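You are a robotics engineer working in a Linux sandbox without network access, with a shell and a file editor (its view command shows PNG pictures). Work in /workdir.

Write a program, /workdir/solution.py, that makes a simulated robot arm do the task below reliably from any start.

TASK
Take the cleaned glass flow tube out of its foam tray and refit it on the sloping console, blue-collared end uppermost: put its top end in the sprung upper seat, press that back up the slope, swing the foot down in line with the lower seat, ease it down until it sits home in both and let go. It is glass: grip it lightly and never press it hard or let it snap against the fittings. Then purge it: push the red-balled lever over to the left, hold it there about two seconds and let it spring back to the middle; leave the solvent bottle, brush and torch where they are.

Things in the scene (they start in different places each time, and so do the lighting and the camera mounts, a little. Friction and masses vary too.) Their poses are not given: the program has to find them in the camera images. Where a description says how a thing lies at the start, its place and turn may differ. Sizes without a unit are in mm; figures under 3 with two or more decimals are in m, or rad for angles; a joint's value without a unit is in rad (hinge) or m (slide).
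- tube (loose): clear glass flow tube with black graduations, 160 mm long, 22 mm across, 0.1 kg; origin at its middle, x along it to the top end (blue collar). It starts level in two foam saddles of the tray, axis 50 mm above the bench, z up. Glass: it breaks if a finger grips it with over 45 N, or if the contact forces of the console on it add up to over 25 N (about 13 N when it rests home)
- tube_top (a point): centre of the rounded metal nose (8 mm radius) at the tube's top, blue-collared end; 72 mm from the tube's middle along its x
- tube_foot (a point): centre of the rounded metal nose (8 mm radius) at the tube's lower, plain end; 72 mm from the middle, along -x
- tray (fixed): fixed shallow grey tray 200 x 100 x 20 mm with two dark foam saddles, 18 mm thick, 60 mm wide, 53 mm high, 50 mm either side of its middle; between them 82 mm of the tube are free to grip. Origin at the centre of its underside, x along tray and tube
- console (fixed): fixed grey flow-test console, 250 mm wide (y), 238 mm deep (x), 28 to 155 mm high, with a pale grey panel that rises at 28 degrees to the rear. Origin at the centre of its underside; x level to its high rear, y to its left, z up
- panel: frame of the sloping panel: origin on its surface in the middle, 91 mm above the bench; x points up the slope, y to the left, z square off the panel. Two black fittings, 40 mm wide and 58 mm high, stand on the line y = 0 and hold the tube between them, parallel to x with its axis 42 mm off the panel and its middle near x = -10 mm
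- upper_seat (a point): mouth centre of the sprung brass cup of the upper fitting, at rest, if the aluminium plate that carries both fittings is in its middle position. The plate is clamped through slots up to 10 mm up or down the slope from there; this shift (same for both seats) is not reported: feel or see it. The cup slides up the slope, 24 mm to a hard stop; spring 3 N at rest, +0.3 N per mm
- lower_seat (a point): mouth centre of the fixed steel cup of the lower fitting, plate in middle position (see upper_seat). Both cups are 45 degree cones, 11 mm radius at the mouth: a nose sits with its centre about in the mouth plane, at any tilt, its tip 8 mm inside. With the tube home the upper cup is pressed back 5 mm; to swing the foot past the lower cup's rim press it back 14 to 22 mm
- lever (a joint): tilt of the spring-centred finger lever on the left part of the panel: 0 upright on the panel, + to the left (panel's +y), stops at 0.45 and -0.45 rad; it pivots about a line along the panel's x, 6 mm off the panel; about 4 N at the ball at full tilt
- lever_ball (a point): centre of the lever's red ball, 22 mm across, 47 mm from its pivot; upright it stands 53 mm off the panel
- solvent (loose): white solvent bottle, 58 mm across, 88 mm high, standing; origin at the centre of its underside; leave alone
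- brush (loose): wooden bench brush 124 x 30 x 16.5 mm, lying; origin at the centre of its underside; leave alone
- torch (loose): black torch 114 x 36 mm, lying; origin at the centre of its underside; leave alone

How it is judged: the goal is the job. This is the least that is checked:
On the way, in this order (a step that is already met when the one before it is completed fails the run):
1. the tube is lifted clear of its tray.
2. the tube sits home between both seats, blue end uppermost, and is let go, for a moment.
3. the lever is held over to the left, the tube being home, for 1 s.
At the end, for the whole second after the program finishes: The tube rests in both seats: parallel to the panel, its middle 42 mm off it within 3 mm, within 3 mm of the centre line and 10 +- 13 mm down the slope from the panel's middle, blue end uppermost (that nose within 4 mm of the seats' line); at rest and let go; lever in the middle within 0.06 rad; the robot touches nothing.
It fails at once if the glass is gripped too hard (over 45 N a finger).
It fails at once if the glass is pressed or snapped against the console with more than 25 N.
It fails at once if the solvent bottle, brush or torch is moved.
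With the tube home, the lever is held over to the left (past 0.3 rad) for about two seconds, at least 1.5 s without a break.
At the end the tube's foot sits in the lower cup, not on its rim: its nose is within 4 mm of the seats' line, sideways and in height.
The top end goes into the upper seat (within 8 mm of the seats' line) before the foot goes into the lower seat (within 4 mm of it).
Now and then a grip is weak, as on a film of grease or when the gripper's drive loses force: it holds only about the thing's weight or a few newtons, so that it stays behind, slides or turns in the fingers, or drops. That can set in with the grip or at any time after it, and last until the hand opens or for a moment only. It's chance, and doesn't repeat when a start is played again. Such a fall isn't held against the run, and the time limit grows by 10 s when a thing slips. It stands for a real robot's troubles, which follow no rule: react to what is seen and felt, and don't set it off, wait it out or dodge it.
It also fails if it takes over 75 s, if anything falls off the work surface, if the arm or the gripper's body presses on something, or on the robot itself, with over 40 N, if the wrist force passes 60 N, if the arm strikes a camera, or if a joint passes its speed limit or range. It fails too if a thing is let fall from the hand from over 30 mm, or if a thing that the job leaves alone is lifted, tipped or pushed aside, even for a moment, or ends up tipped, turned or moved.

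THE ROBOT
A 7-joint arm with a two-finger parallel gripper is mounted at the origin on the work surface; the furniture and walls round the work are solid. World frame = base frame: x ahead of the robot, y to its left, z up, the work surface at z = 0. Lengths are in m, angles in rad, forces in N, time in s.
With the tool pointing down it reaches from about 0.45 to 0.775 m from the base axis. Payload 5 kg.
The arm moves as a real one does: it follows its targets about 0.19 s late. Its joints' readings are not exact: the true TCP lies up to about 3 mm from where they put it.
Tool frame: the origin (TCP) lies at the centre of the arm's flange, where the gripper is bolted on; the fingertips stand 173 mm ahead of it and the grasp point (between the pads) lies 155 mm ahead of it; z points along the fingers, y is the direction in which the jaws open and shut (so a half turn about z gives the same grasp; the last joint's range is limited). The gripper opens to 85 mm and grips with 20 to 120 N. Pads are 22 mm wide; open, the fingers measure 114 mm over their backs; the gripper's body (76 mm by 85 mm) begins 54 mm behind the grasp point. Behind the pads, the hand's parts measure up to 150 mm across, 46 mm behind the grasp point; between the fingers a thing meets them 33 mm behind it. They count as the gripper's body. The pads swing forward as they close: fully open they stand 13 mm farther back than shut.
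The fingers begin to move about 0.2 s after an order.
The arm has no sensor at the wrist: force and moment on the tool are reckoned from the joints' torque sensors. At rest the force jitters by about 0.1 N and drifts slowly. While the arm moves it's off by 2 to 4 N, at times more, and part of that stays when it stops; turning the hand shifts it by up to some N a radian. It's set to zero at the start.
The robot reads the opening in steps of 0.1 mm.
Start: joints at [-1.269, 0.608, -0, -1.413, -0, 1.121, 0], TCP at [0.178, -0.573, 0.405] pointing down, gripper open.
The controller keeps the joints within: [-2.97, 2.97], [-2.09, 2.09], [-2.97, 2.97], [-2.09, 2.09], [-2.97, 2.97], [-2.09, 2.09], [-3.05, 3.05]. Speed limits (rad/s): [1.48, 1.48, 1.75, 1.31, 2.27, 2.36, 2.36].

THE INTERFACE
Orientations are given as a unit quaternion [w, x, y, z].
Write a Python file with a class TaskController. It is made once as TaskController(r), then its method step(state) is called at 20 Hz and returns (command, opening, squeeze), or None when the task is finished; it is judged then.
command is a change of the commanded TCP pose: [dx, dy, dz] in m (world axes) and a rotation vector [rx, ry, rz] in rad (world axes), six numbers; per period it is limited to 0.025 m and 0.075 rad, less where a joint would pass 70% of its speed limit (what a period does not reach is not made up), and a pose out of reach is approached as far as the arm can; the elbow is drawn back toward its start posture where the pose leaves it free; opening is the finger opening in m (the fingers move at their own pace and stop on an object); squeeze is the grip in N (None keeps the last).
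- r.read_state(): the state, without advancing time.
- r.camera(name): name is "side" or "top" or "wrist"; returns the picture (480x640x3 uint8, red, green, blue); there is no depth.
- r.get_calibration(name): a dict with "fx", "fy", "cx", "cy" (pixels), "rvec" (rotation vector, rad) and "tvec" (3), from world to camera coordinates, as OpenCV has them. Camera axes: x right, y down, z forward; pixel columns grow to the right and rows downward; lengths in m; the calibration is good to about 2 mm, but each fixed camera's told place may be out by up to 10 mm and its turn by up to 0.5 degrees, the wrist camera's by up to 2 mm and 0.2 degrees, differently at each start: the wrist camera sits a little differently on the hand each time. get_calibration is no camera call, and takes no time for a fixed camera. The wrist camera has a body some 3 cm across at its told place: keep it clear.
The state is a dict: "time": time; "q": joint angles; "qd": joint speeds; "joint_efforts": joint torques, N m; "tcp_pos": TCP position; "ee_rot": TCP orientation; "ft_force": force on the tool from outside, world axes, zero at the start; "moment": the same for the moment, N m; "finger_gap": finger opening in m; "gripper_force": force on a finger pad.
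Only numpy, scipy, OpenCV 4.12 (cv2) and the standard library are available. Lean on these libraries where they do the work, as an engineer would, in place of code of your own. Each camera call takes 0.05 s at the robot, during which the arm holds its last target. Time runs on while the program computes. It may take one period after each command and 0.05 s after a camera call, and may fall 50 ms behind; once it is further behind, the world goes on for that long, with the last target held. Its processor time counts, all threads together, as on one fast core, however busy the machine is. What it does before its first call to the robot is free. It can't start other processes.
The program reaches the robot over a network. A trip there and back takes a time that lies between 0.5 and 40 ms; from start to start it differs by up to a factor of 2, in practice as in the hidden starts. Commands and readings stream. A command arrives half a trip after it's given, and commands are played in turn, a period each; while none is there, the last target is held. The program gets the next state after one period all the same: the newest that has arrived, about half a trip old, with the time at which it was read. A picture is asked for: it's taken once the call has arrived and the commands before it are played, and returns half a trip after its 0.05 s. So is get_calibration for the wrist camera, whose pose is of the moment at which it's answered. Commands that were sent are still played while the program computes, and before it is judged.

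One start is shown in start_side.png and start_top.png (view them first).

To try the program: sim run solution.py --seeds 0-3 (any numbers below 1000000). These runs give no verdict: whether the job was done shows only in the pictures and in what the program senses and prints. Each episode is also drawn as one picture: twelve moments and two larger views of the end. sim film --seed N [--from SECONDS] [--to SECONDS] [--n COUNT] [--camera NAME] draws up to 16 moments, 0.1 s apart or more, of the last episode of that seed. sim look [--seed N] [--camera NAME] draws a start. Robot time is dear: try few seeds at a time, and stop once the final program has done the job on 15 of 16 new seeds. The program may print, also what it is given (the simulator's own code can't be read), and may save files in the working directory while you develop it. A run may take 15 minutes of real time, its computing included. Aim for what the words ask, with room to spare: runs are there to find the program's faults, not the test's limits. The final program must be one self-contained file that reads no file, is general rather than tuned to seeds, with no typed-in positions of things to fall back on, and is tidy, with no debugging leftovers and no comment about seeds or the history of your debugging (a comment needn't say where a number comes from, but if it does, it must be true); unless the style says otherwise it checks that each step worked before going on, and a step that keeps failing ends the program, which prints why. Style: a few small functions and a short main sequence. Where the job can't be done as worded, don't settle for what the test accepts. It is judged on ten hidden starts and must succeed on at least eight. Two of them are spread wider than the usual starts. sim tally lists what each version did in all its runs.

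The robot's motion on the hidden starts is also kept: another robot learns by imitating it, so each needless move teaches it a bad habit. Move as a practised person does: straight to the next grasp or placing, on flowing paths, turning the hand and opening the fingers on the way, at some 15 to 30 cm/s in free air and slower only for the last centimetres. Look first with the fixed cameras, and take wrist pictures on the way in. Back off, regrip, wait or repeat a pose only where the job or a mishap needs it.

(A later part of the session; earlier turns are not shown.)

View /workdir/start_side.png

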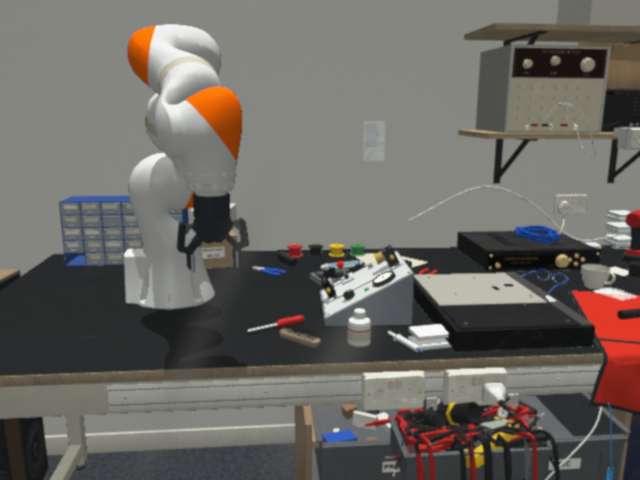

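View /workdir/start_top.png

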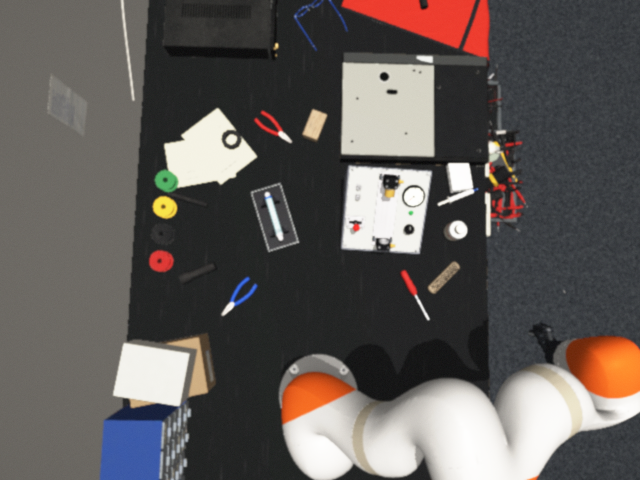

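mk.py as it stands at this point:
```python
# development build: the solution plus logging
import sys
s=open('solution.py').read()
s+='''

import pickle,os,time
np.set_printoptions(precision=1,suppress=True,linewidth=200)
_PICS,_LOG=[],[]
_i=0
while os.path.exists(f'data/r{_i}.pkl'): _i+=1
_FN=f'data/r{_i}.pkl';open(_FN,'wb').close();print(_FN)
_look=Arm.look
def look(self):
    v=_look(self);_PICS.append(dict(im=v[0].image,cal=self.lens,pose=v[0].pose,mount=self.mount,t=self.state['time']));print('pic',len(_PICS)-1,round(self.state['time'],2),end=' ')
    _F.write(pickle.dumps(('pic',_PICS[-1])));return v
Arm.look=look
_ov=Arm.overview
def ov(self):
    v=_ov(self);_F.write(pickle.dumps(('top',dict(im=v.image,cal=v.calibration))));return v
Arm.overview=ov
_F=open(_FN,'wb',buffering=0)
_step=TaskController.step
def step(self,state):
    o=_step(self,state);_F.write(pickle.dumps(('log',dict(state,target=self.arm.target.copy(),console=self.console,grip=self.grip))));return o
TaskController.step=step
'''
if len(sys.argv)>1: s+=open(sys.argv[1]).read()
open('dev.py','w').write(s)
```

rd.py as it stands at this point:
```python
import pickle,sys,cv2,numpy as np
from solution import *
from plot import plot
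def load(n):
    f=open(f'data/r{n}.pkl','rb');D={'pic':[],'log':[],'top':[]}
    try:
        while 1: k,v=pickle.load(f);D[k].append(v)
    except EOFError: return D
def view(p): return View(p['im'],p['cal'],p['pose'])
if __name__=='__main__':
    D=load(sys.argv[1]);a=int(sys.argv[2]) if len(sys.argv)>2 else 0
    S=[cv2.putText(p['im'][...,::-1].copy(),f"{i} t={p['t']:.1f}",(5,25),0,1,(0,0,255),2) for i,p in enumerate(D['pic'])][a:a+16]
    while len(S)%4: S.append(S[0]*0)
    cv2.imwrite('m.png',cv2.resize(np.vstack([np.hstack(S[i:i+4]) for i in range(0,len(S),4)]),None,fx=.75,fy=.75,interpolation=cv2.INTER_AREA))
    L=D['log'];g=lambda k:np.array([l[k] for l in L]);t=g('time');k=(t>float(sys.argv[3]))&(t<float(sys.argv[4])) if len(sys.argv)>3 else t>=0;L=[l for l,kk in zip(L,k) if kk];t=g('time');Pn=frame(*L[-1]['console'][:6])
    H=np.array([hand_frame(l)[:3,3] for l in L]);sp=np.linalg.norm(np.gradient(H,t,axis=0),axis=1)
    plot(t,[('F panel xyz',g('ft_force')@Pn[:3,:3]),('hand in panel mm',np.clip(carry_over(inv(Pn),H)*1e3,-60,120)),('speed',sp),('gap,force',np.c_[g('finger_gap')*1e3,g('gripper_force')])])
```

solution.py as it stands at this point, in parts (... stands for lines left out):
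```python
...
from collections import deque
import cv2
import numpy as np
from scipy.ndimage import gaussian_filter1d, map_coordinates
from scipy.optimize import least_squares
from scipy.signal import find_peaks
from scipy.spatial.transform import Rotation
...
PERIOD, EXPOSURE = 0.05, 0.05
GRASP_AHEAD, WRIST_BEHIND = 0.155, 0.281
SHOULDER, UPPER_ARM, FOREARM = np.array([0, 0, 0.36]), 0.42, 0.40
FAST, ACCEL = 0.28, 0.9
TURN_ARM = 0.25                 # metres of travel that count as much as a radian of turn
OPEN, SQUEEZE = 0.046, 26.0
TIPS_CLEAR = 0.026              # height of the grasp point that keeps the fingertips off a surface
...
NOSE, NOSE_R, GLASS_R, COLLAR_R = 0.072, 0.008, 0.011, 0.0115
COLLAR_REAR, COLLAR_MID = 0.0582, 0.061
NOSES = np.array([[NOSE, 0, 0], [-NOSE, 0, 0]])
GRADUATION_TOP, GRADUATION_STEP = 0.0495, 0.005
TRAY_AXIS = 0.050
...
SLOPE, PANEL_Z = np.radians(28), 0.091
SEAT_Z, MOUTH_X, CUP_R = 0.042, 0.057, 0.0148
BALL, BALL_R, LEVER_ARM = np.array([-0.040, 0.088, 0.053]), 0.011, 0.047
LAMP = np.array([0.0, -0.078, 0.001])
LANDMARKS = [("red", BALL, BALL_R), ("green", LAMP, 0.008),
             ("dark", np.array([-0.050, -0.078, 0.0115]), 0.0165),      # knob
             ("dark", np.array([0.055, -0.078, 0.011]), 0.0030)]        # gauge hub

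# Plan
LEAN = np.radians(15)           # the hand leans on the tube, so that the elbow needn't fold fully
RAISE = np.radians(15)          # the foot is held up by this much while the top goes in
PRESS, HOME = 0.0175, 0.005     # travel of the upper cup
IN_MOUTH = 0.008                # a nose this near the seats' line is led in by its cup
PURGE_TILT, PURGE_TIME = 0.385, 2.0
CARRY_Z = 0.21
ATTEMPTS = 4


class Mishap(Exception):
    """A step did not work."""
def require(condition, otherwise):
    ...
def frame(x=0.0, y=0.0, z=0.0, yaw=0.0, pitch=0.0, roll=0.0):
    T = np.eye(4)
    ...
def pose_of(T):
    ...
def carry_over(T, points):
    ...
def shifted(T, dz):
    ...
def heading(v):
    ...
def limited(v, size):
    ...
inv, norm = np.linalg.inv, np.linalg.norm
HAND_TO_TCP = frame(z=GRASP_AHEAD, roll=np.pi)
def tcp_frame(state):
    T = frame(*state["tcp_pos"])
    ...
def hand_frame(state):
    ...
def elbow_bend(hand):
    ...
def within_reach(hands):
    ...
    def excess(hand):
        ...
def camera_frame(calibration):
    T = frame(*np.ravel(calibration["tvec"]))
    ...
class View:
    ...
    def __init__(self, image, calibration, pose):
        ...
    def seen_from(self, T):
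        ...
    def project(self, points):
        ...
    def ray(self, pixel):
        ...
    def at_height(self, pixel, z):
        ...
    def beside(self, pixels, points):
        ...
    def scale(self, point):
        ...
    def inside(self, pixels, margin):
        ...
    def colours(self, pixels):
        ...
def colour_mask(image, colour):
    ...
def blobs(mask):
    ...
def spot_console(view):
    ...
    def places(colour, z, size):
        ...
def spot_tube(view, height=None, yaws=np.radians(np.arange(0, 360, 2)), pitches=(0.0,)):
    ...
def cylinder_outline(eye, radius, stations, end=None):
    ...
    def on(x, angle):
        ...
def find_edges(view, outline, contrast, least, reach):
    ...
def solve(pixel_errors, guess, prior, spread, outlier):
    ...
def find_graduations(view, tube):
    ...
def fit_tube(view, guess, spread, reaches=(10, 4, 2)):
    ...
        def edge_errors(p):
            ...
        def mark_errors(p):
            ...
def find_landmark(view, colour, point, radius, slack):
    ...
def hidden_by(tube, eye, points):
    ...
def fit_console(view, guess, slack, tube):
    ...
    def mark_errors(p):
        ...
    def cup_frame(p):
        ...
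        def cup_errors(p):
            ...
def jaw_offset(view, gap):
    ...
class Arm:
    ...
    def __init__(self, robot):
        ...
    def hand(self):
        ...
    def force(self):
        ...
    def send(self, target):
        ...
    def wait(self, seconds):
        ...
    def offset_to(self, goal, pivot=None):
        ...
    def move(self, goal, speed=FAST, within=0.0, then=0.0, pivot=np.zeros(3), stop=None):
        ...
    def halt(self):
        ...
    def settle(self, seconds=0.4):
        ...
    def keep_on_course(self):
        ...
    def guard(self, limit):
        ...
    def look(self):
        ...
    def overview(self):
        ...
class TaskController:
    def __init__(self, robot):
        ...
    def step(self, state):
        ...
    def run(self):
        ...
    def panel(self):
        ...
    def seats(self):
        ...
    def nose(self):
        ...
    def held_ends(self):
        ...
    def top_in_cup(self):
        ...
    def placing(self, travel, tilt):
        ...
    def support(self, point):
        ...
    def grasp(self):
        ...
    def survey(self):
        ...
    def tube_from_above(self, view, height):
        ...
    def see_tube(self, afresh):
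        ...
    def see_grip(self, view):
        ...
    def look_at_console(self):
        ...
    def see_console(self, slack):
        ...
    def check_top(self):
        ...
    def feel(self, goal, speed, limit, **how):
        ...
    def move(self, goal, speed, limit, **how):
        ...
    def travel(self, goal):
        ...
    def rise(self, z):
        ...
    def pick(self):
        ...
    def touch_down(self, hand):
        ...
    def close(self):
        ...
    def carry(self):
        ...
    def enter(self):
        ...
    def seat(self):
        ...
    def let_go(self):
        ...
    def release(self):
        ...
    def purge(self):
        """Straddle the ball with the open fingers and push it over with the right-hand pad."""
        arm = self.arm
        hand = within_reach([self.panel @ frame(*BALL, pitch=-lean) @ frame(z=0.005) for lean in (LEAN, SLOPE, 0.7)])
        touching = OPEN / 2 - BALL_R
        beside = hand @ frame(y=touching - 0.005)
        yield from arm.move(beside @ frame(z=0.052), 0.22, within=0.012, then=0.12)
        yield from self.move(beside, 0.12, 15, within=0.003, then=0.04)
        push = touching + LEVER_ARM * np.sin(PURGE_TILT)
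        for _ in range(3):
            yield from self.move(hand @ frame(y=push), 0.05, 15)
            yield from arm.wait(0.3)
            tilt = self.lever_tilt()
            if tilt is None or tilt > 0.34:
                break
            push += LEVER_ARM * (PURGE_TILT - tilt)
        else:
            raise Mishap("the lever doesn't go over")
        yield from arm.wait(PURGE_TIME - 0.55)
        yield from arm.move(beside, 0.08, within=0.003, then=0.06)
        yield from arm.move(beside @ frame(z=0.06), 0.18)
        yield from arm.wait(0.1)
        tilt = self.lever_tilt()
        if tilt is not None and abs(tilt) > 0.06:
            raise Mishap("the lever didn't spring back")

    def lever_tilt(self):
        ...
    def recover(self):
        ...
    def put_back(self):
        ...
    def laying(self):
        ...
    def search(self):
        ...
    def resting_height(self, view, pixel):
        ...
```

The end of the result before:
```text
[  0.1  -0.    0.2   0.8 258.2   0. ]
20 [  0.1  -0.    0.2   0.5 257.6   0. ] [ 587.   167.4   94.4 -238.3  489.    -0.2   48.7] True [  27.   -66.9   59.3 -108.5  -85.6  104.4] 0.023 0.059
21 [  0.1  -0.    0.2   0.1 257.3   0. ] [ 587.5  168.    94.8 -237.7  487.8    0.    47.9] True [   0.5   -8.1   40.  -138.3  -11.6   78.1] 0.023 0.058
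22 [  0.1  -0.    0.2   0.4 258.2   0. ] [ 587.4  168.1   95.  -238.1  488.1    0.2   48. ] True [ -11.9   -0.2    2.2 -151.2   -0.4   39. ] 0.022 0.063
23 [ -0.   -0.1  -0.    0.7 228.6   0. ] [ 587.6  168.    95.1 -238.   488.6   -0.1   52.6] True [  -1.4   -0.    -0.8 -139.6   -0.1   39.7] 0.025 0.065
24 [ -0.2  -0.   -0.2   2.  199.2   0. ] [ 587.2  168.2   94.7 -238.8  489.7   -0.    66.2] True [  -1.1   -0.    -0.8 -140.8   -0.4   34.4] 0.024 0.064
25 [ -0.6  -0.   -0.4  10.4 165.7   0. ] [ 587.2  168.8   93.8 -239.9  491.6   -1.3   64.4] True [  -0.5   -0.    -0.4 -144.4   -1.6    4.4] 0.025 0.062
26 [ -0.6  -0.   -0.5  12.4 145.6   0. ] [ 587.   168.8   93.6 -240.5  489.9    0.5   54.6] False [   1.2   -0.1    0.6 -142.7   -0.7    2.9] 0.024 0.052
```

```bash
cd /workdir; python3 mk.py; sim run dev.py --seeds 0; python3 rd.py 2 0 6 20
```

View /workdir/m.png

View /workdir/m2.png

```text
seed 0: ran (18.05 s, 0.1 s of it while the program computed)
  peaks (forces smoothed over 0.04 s; joint_speed as a share of its limit): {'wrist_N': 10.02, 'joint_speed': 0.34}
  printed:
    data/r2.pkl
    pic 0 3.1 pic 1 3.62 pic 2 4.88 grip [  0.    0.   -0.3   0.7 259.9   0. ]
    pic 3 6.4 grip [ -0.3  -0.   -0.8   0.6 256.5   0. ]
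    console [ 588.   167.7   94.5 -248.5  489.2   -0.2   47.8] True
    pic 4 7.02 grip [ -0.1  -0.   -0.5   0.4 258.9   0. ]
    console [ 587.6  168.    94.9 -237.8  488.     0.3   47.9] True
    pic 5 7.68 grip [ -0.1  -0.   -0.5   0.6 258.8   0. ]
    console [ 587.5  168.    95.1 -238.1  488.3    0.2   47.9] True
    pic 6 8.41 grip [ -0.2  -0.   -0.6   0.4 247.1   0. ]
      top [ 4.2 -0.1 -1. ] foot [-134.4   -0.1   38.1] cup 5.474275180878951 [ 587.7  167.9   95.1 -238.3  488.8   -0.5   53.4] [-10.5  -2.3   1.8]
    pic 7 9.03 grip [ -0.3  -0.   -0.7   1.4 247.9   0. ]
      top [15.9 -0.  -0.1] foot [-123.2   -0.2   37.2] cup 17.767462397374846 [ 587.3  168.    94.8 -238.6  490.4   -0.9   65.7] [-14.4  -3.1   2.2]
    pic 8 9.99 grip [ -0.2   0.   -0.5   6.8 252.2   0. ]
      top [16.3  0.5  0.2] foot [-127.7   -0.4    1.4] cup 17.991432167985966 [ 587.1  168.4   93.6 -238.8  491.2   -2.6   65.9] [-12.6  -1.7   0.7]
    pic 9 12.21 home [   4.2    0.3    0.2 -139.8    0.3   -0.3]
    pic 10 14.28 tilt 0.35645210047798703
    pic 11 16.74 tilt 0.007911221056151007
    Done: the tube is home and purged
seed 0 drawn, picture: /workdir/pics/film_6_0.png
1 run
```

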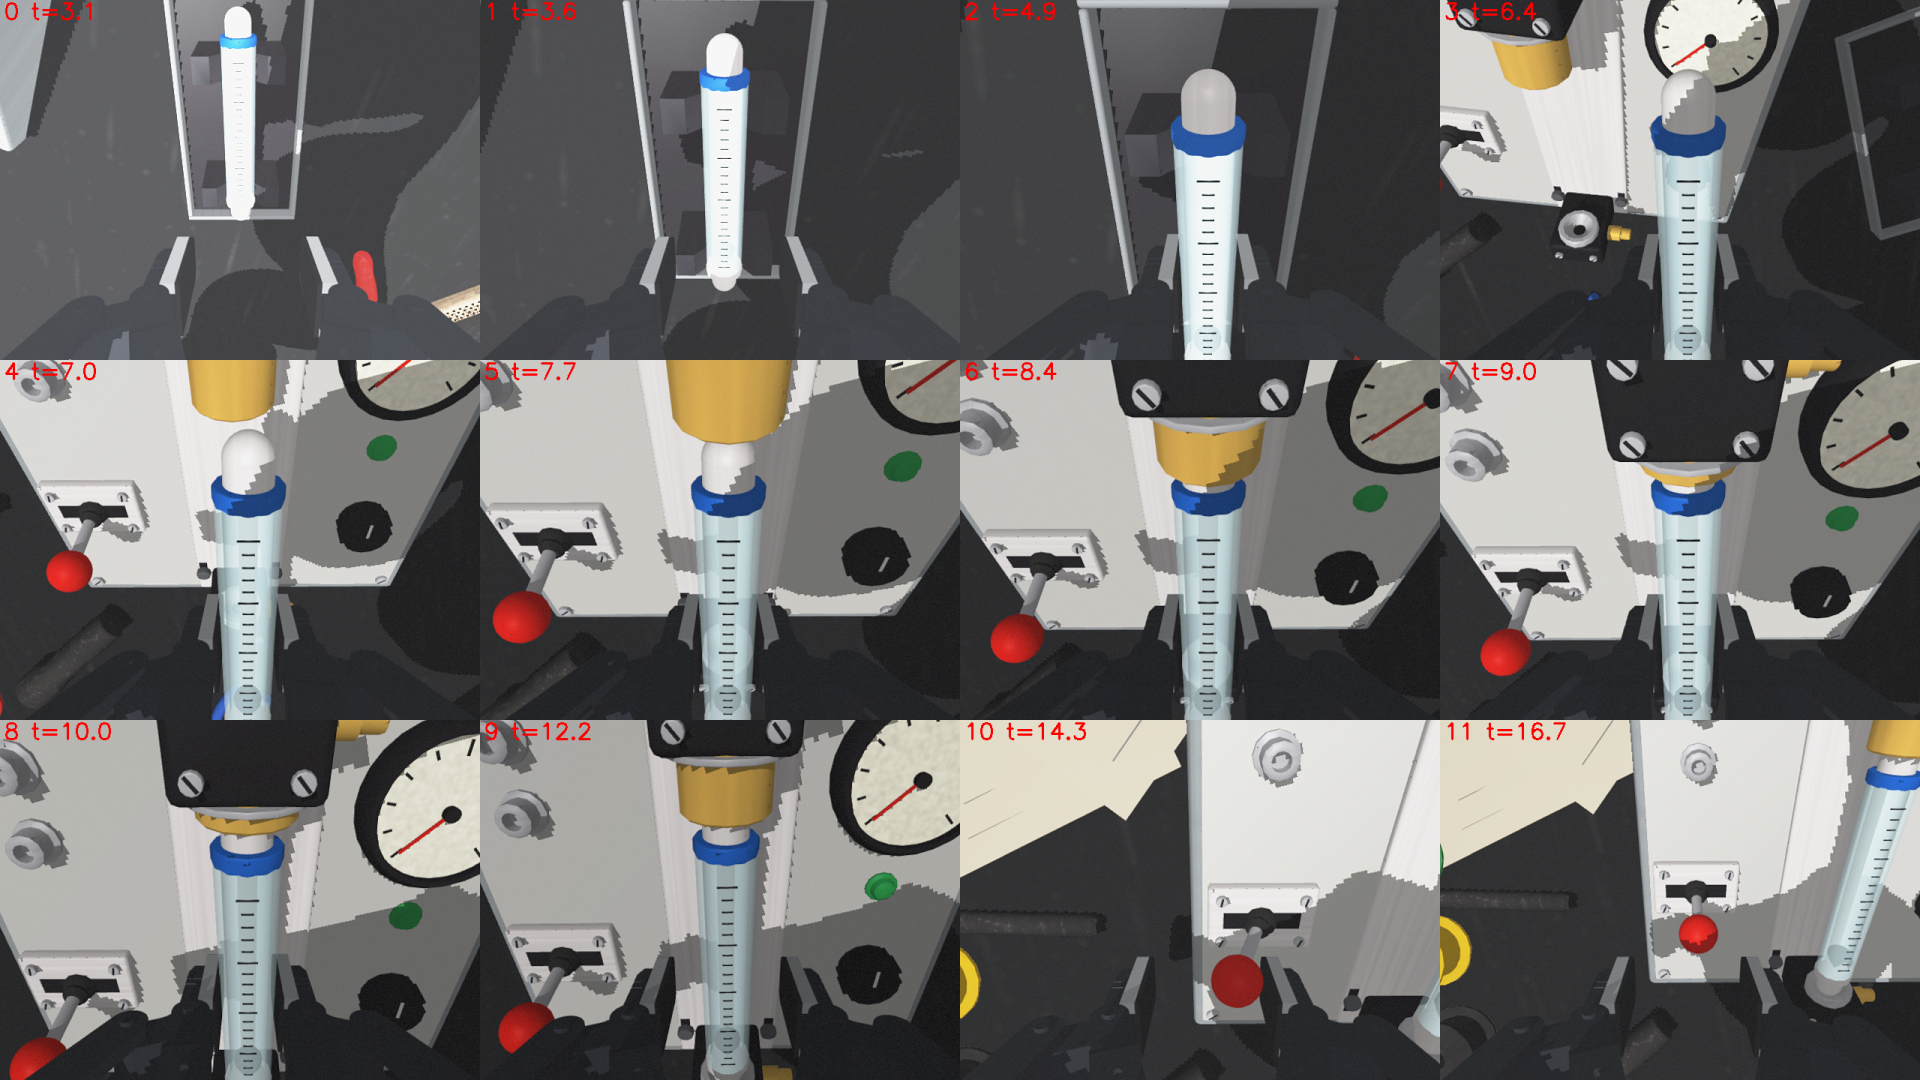

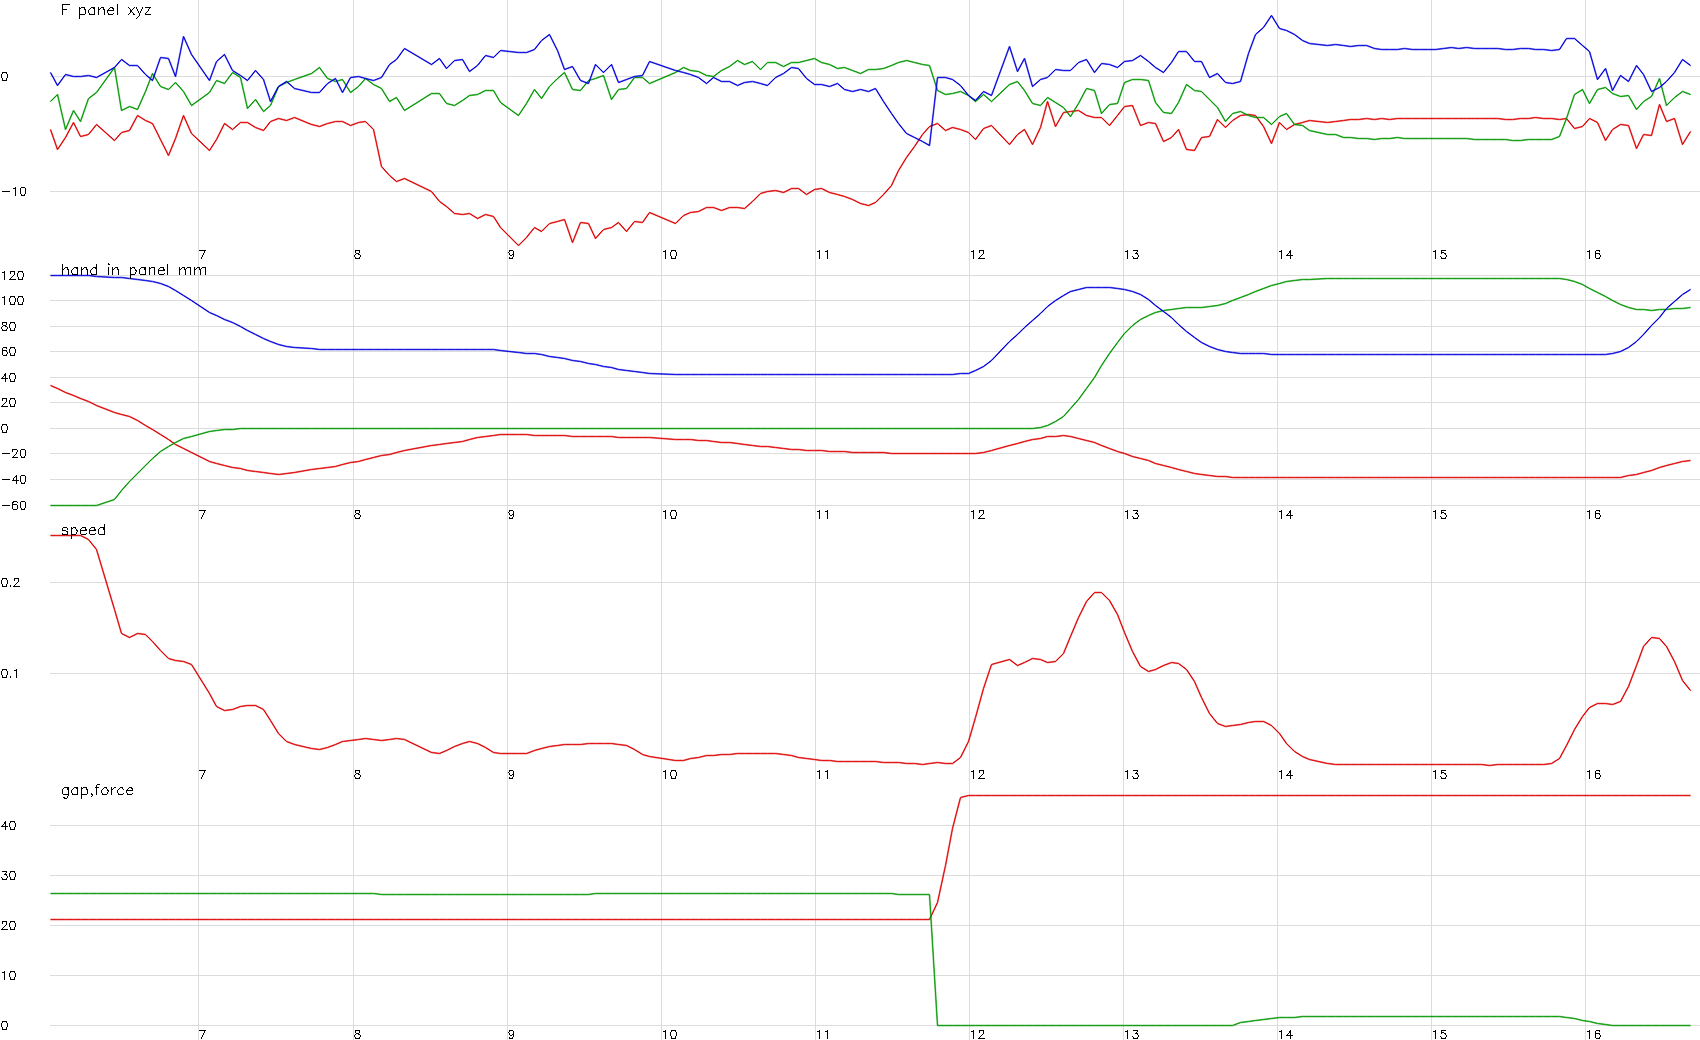

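```bash
cd /workdir; sed -i 's/PURGE_TILT, PURGE_TIME = 0.385, 2.0/PURGE_TILT, PURGE_TIME = 0.40, 2.0/; s/PURGE_TIME - 0.55/PURGE_TIME - 0.4/' solution.py; python3 mk.py; sed -i "s/^while os.path.exists.*/while 1:\n    try: open(f'data\/r{_i}.pkl','x').close();break\n    except FileExistsError: _i+=1/" mk.py; python3 mk.py; sim run dev.py --seeds 1-5
```

```text
seed 1: ran (18.74 s)
  peaks (forces smoothed over 0.04 s; joint_speed as a share of its limit): {'wrist_N': 9.5, 'joint_speed': 0.35}
  printed:
    data/r5.pkl
    pic 0 3.64 pic 1 4.16 pic 2 5.42 grip [  0.    0.   -0.2  -0.1 263.8   0. ]
    pic 3 6.94 grip [ -0.3   0.   -0.6   0.3 260.    0. ]
    console False False
    pic 4 7.56 grip [  0.1   0.   -0.    0.2 264.8   0. ]
    console [ 555.  -184.4   94.6  231.8  487.1   -7.6   63.1] True
    pic 5 8.28 grip [  0.1   0.   -0.1   0.3 264.1   0. ]
    console [ 555.  -184.2   94.6  232.   488.3   -8.2   63.4] True
    pic 6 8.99 grip [ -0.    0.   -0.2  -0.8 252.    0. ]
      top [ 3.7 -0.1 -1. ] foot [-134.8    0.1   38.2] cup 5.5653903141988925 [ 554.9 -184.4   94.4  231.6  489.3   -8.8   69. ] [-4.6  4.6 -2.2]
    pic 7 9.57 grip [  0.    0.   -0.1  -1.9 253.8   0. ]
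      top [16.2 -0.   0.1] foot [-123.     0.2   37.1] cup 18.48415040663798 [ 554.5 -184.5   94.7  234.1  489.5   -3.    81.9] [-6.5  3.7 -0.5]
    pic 8 10.53 grip [ -0.3   0.   -0.5   0.6 252.6   0. ]
      top [15.8  0.4 -0.7] foot [-128.2    0.2    1.3] cup 18.18950357886033 [ 554.2 -184.2   94.6  233.2  489.4   -1.3   81.6] [-5.8  5.9 -1.5]
    pic 9 12.65 home [   4.2    0.1    0.6 -139.8    0.1    0.6]
    pic 10 14.82 tilt 0.36774855033252896
    pic 11 17.43 tilt -0.003475707549802239
    Done: the tube is home and purged
seed 2: ran (42.4 s)
  peaks (forces smoothed over 0.04 s; joint_speed as a share of its limit): {'wrist_N': 39.89, 'joint_speed': 0.5}
  printed:
    data/r3.pkl
    pic 0 2.9 pic 1 3.62 pic 2 4.64 grip [  0.   -0.1   0.2  -0.4 262.    0. ]
    pic 3 6.01 grip [  0.2  -0.    0.4  -0.5 263.    0. ]
    console False False
    pic 4 6.62 grip [  0.2  -0.1   0.4  -0.6 263.    0. ]
    console [ 564.7  169.5   93.6 -199.7  488.1   -3.6   60.7] True
    pic 5 7.2 grip [  0.2  -0.1   0.4  -0.8 263.    0. ]
    console [ 564.7  169.6   94.3 -199.9  489.5   -4.3   60.7] True
    pic 6 7.92 grip [ -0.1  -0.1   0.1  -0.7 255.6   0. ]
      top [ 3.8 -0.1 -0.9] foot [-135.    -0.1   37.6] cup 5.669079802275691 [ 564.4  169.5   94.1 -200.6  491.7   -5.3   66.3] [-6.1 -0.6 -1.5]
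    pic 7 8.48 grip [ -0.   -0.1   0.2  -0.7 256.6   0. ]
      top [16.1 -0.1  0. ] foot [-123.1   -0.1   36.8] cup 17.296343981139724 [ 564.7  169.4   93.8 -202.1  490.8   -7.4   78. ] [-7.3 -0.   0.3]
    pic 8 9.46 grip [ -0.   -0.    0.3   4.5 257.7   0. ]
      top [15.8  0.4 -0.1] foot [-128.2   -0.4    1.3] cup 17.7548088593086 [ 564.   170.1   93.3 -200.3  491.7   -3.    78.4] [-8.8  1.1  0.2]
    pic 9 11.57 home [  -2.1    1.2  -11.9 -146.     2.1  -17.8]
    Attempt 1: the tube isn't home
    pic 10 12.74 pic 11 13.07 pic 12 13.73 pic 13 14.1 pic 14 16.48 grip [  5.    0.9  12.9 -13.1 454.9   0. ]
    Attempt 2: the tube slipped in the fingers
    pic 15 16.79 grip [  5.2   1.   12.2 -14.8 459.1   0. ]
    pic 16 18.96 grip [  5.7   1.   12.  -15.7 468.1   0. ]
    pic 17 21.38 pic 18 21.7 pic 19 22.02 pic 20 22.59 pic 21 23.61 grip [ -0.   -0.1   0.2  -0.6 262.7   0. ]
    pic 22 24.98 grip [ -0.1  -0.    0.1  -0.6 261.8   0. ]
    console False False
    pic 23 25.55 grip [ -0.1  -0.    0.2  -1.4 262.1   0. ]
    console [ 564.5  169.5   93.6 -201.   491.4   -4.1   60.9] True
    pic 24 26.22 grip [ -0.1  -0.1   0.1  -0.9 261.9   0. ]
    console [ 564.6  169.5   94.2 -199.9  489.4   -4.4   60.7] True
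    pic 25 26.94 grip [ -0.2  -0.1   0.   -1.3 253.5   0. ]
      top [ 4.2 -0.2 -0.8] foot [-134.5   -0.1   37.7] cup 5.6369859056619935 [ 564.7  169.4   94.3 -200.6  491.6   -5.2   66.3] [-5.9 -1.4  0.8]
    pic 26 27.51 grip [ -0.2  -0.1   0.1  -0.6 254.7   0. ]
      top [16.1 -0.   0. ] foot [-123.2   -0.2   36.8] cup 17.172840893454133 [ 564.6  169.4   93.8 -202.2  490.8   -7.6   77.8] [-9.1 -0.5  1.9]
    pic 27 28.48 grip [ -0.2  -0.    0.1   4.5 255.7   0. ]
      top [15.8  0.4 -0.2] foot [-128.2   -0.4    1.3] cup 17.711564985155547 [ 563.9  170.1   93.3 -200.1  491.5   -3.    78.4] [-7.7  2.1 -1.9]
    pic 28 30.7 home [   0.6    0.7   -6.4 -142.8    2.4  -19.3]
    Attempt 3: the tube isn't home
    pic 29 31.87 pic 30 32.18 pic 31 32.51 pic 32 33.17 pic 33 33.49 pic 34 35.92 grip [  1.9  -0.   18.5   0.  370.1   0. ]
    Attempt 4: the tube slipped in the fingers
    pic 35 36.23 grip [  1.9  -0.   18.2  -0.1 348.4   0. ]
    pic 36 38.35 grip [  2.3   0.   18.6  -0.7 352.3   0. ]
    pic 37 40.77 pic 38 41.09 Stopped: the tube isn't home after 4 attempts
seed 3: ran (18.68 s)
  peaks (forces smoothed over 0.04 s; joint_speed as a share of its limit): {'wrist_N': 9.49, 'joint_speed': 0.42}
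  printed:
    data/r4.pkl
    pic 0 3.64 pic 1 4.15 pic 2 5.42 grip [ -0.5  -0.   -1.    0.4 257.3   0. ]
    pic 3 7.12 grip [ -0.5   0.   -1.    0.4 257.5   0. ]
    console [ 535.3 -184.8   92.4   70.1  488.7   -0.4   63.2] True
    pic 4 7.69 grip [ -0.5   0.   -0.9   0.3 257.7   0. ]
    console [ 538.2 -184.1   93.8   45.7  488.9   -3.3   63.2] False
    pic 5 8.36 grip [ -0.6   0.   -1.1   0.3 256.7   0. ]
    console [ 538.7 -183.4   95.    47.   488.2   -6.1   59.3] True
    pic 6 8.97 grip [ -0.7   0.   -1.3   1.4 246.8   0. ]
      top [ 3.7 -0.1 -1.1] foot [-135.    -0.2   37.7] cup 5.995495702478322 [ 538.4 -183.5   94.8   46.6  489.9   -6.7   65.3] [-7.9  0.6 -2.6]
    pic 7 9.53 grip [ -0.7   0.   -1.2  -0.1 248.3   0. ]
      top [16.1  0.   0. ] foot [-123.1    0.2   36.9] cup 17.340083078554787 [ 538.9 -183.4   94.6   42.8  489.8  -10.1   76.6] [-10.9  -0.5   0.7]
    pic 8 10.5 grip [ -0.5   0.   -0.9   0.9 258.    0. ]
      top [16.4  0.3  0.7] foot [-127.6    0.2    1. ] cup 17.978841596050252 [ 537.9 -183.2   94.5   47.2  490.7   -4.8   77.2] [-12.8   0.1  -0.8]
    pic 9 12.61 home [   4.1    0.1   -0.2 -139.9    0.1   -0.3]
    pic 10 14.78 tilt 0.37237276355365245
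    pic 11 17.38 tilt -0.003960899070384645
    Done: the tube is home and purged
seed 4: ran (17.85 s)
  peaks (forces smoothed over 0.04 s; joint_speed as a share of its limit): {'wrist_N': 9.5, 'joint_speed': 0.34}
  printed:
    data/r6.pkl
    pic 0 2.59 pic 1 3.16 pic 2 4.37 grip [ -0.6  -0.    0.2   0.4 258.6   0. ]
    pic 3 6.13 grip [ -0.7  -0.    0.    0.7 257.9   0. ]
    console [ 607.9  184.6   92.9 -218.9  489.3   -0.3   62.4] True
    pic 4 6.75 grip [ -0.6  -0.    0.2   0.7 259.3   0. ]
    console [ 607.4  182.5   92.  -204.1  488.2   -1.3   63. ] True
    pic 5 7.42 grip [ -0.8  -0.   -0.    0.6 256.7   0. ]
    console [ 607.3  182.3   92.9 -204.   488.5   -2.    63.1] True
    pic 6 8.18 grip [ -0.9  -0.   -0.1  -0.7 246.9   0. ]
      top [ 4.8 -0.1 -1.1] foot [-133.9    0.    37.8] cup 6.96297147197511 [ 607.   182.2   92.7 -205.4  490.4   -3.2   70.1] [-2.7  2.3 -4. ]
    pic 7 8.74 grip [ -0.8  -0.    0.1  -0.7 249.7   0. ]
      top [16.3 -0.1  0.1] foot [-123.    -0.1   36.8] cup 18.38430660439265 [ 606.8  182.    92.5 -202.7  491.6   -1.6   81.5] [-6.8 -0.2 -2.3]
    pic 8 9.71 grip [ -0.8  -0.    0.    5.  253.5   0. ]
      top [15.7  0.5 -0. ] foot [-128.3   -0.4    1. ] cup 17.465457612610425 [ 606.9  182.6   92.3 -204.   490.4   -2.2   80.6] [-4.4  2.1 -2.8]
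    pic 9 11.82 home [   5.     0.2    1.6 -139.     0.2    1. ]
    pic 10 13.93 tilt 0.36629668594890774
    pic 11 16.55 tilt 0.005260499581587036
    Done: the tube is home and purged
seed 5: ran (19.08 s, 0.18 s of it while the program computed)
  peaks (forces smoothed over 0.04 s; joint_speed as a share of its limit): {'wrist_N': 9.18, 'joint_speed': 0.45}
  printed:
    data/r7.pkl
    pic 0 3.78 pic 1 4.29 pic 2 5.56 grip [ -0.1  -1.3  -0.7  -1.9 264.4   0. ]
    pic 3 7.38 grip [ -0.2  -1.3  -0.8  -2.3 263.6   0. ]
    console False False
    pic 4 7.94 grip [ -0.2  -1.2  -0.8  -2.  263.6   0. ]
    console [ 536.3 -188.3   93.2 -104.7  487.6   -3.4   66.4] True
    pic 5 8.73 grip [ -0.2  -1.2  -0.8  -1.9 263.7   0. ]
    console [ 536.3 -187.9   93.2 -101.8  488.8   -8.1   66.9] True
    pic 6 9.44 grip [ -0.2  -1.2  -0.8  -1.6 253.1   0. ]
      top [ 3.6 -0.1 -0.8] foot [-135.    -0.1   38.2] cup 5.195960766432709 [ 536.2 -187.9   92.9 -104.1  490.4  -10.3   72.1] [-4.6 -2.3  0.3]
    pic 7 10.01 grip [ -0.4  -1.2  -1.   -3.3 253.3   0. ]
      top [15.7 -0.1 -0.2] foot [-123.3    0.2   37.1] cup 18.136284252745813 [ 535.8 -187.9   93.4 -100.2  490.7   -3.5   85. ] [-7.7 -2.6 -0.6]
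    pic 8 11.07 grip [ -0.2  -1.2  -0.6  -0.1 263.7   0. ]
      top [16.1  0.5  0.8] foot [-127.9    0.1    0.6] cup 16.734022847797362 [ 536.2 -187.4   93.2 -101.2  488.5   -3.8   83.6] [-8.1 -1.  -0.5]
    pic 9 12.99 home [   4.8    0.    -1.1 -139.2    0.1   -1.5]
    pic 10 15.16 tilt 0.343591782124893
    pic 11 17.77 tilt -0.008008767409191096
    Done: the tube is home and purged
seed 1 drawn, picture: /workdir/pics/film_11_1.png
seed 2 drawn, picture: /workdir/pics/film_11_2.png
seed 3 drawn, picture: /workdir/pics/film_11_3.png
seed 4 drawn, picture: /workdir/pics/film_11_4.png
seed 5 drawn, picture: /workdir/pics/film_11_5.png
5 run
```

```bash
cd /workdir; python3 rd.py 3 0 6 18; cp m.png ma.png; cp m2.png mb.png; python3 - <<'E'
from rd import *
S=[load(n)['pic'][k]['im'][...,::-1] for n,k in ((5,3),(3,3),(4,3),(4,4),(7,3),(7,0))]
cv2.imwrite('m.png',np.vstack([np.hstack(S[:3]),np.hstack(S[3:])]))
E
```

View /workdir/ma.png

View /workdir/mb.png

View /workdir/m.png

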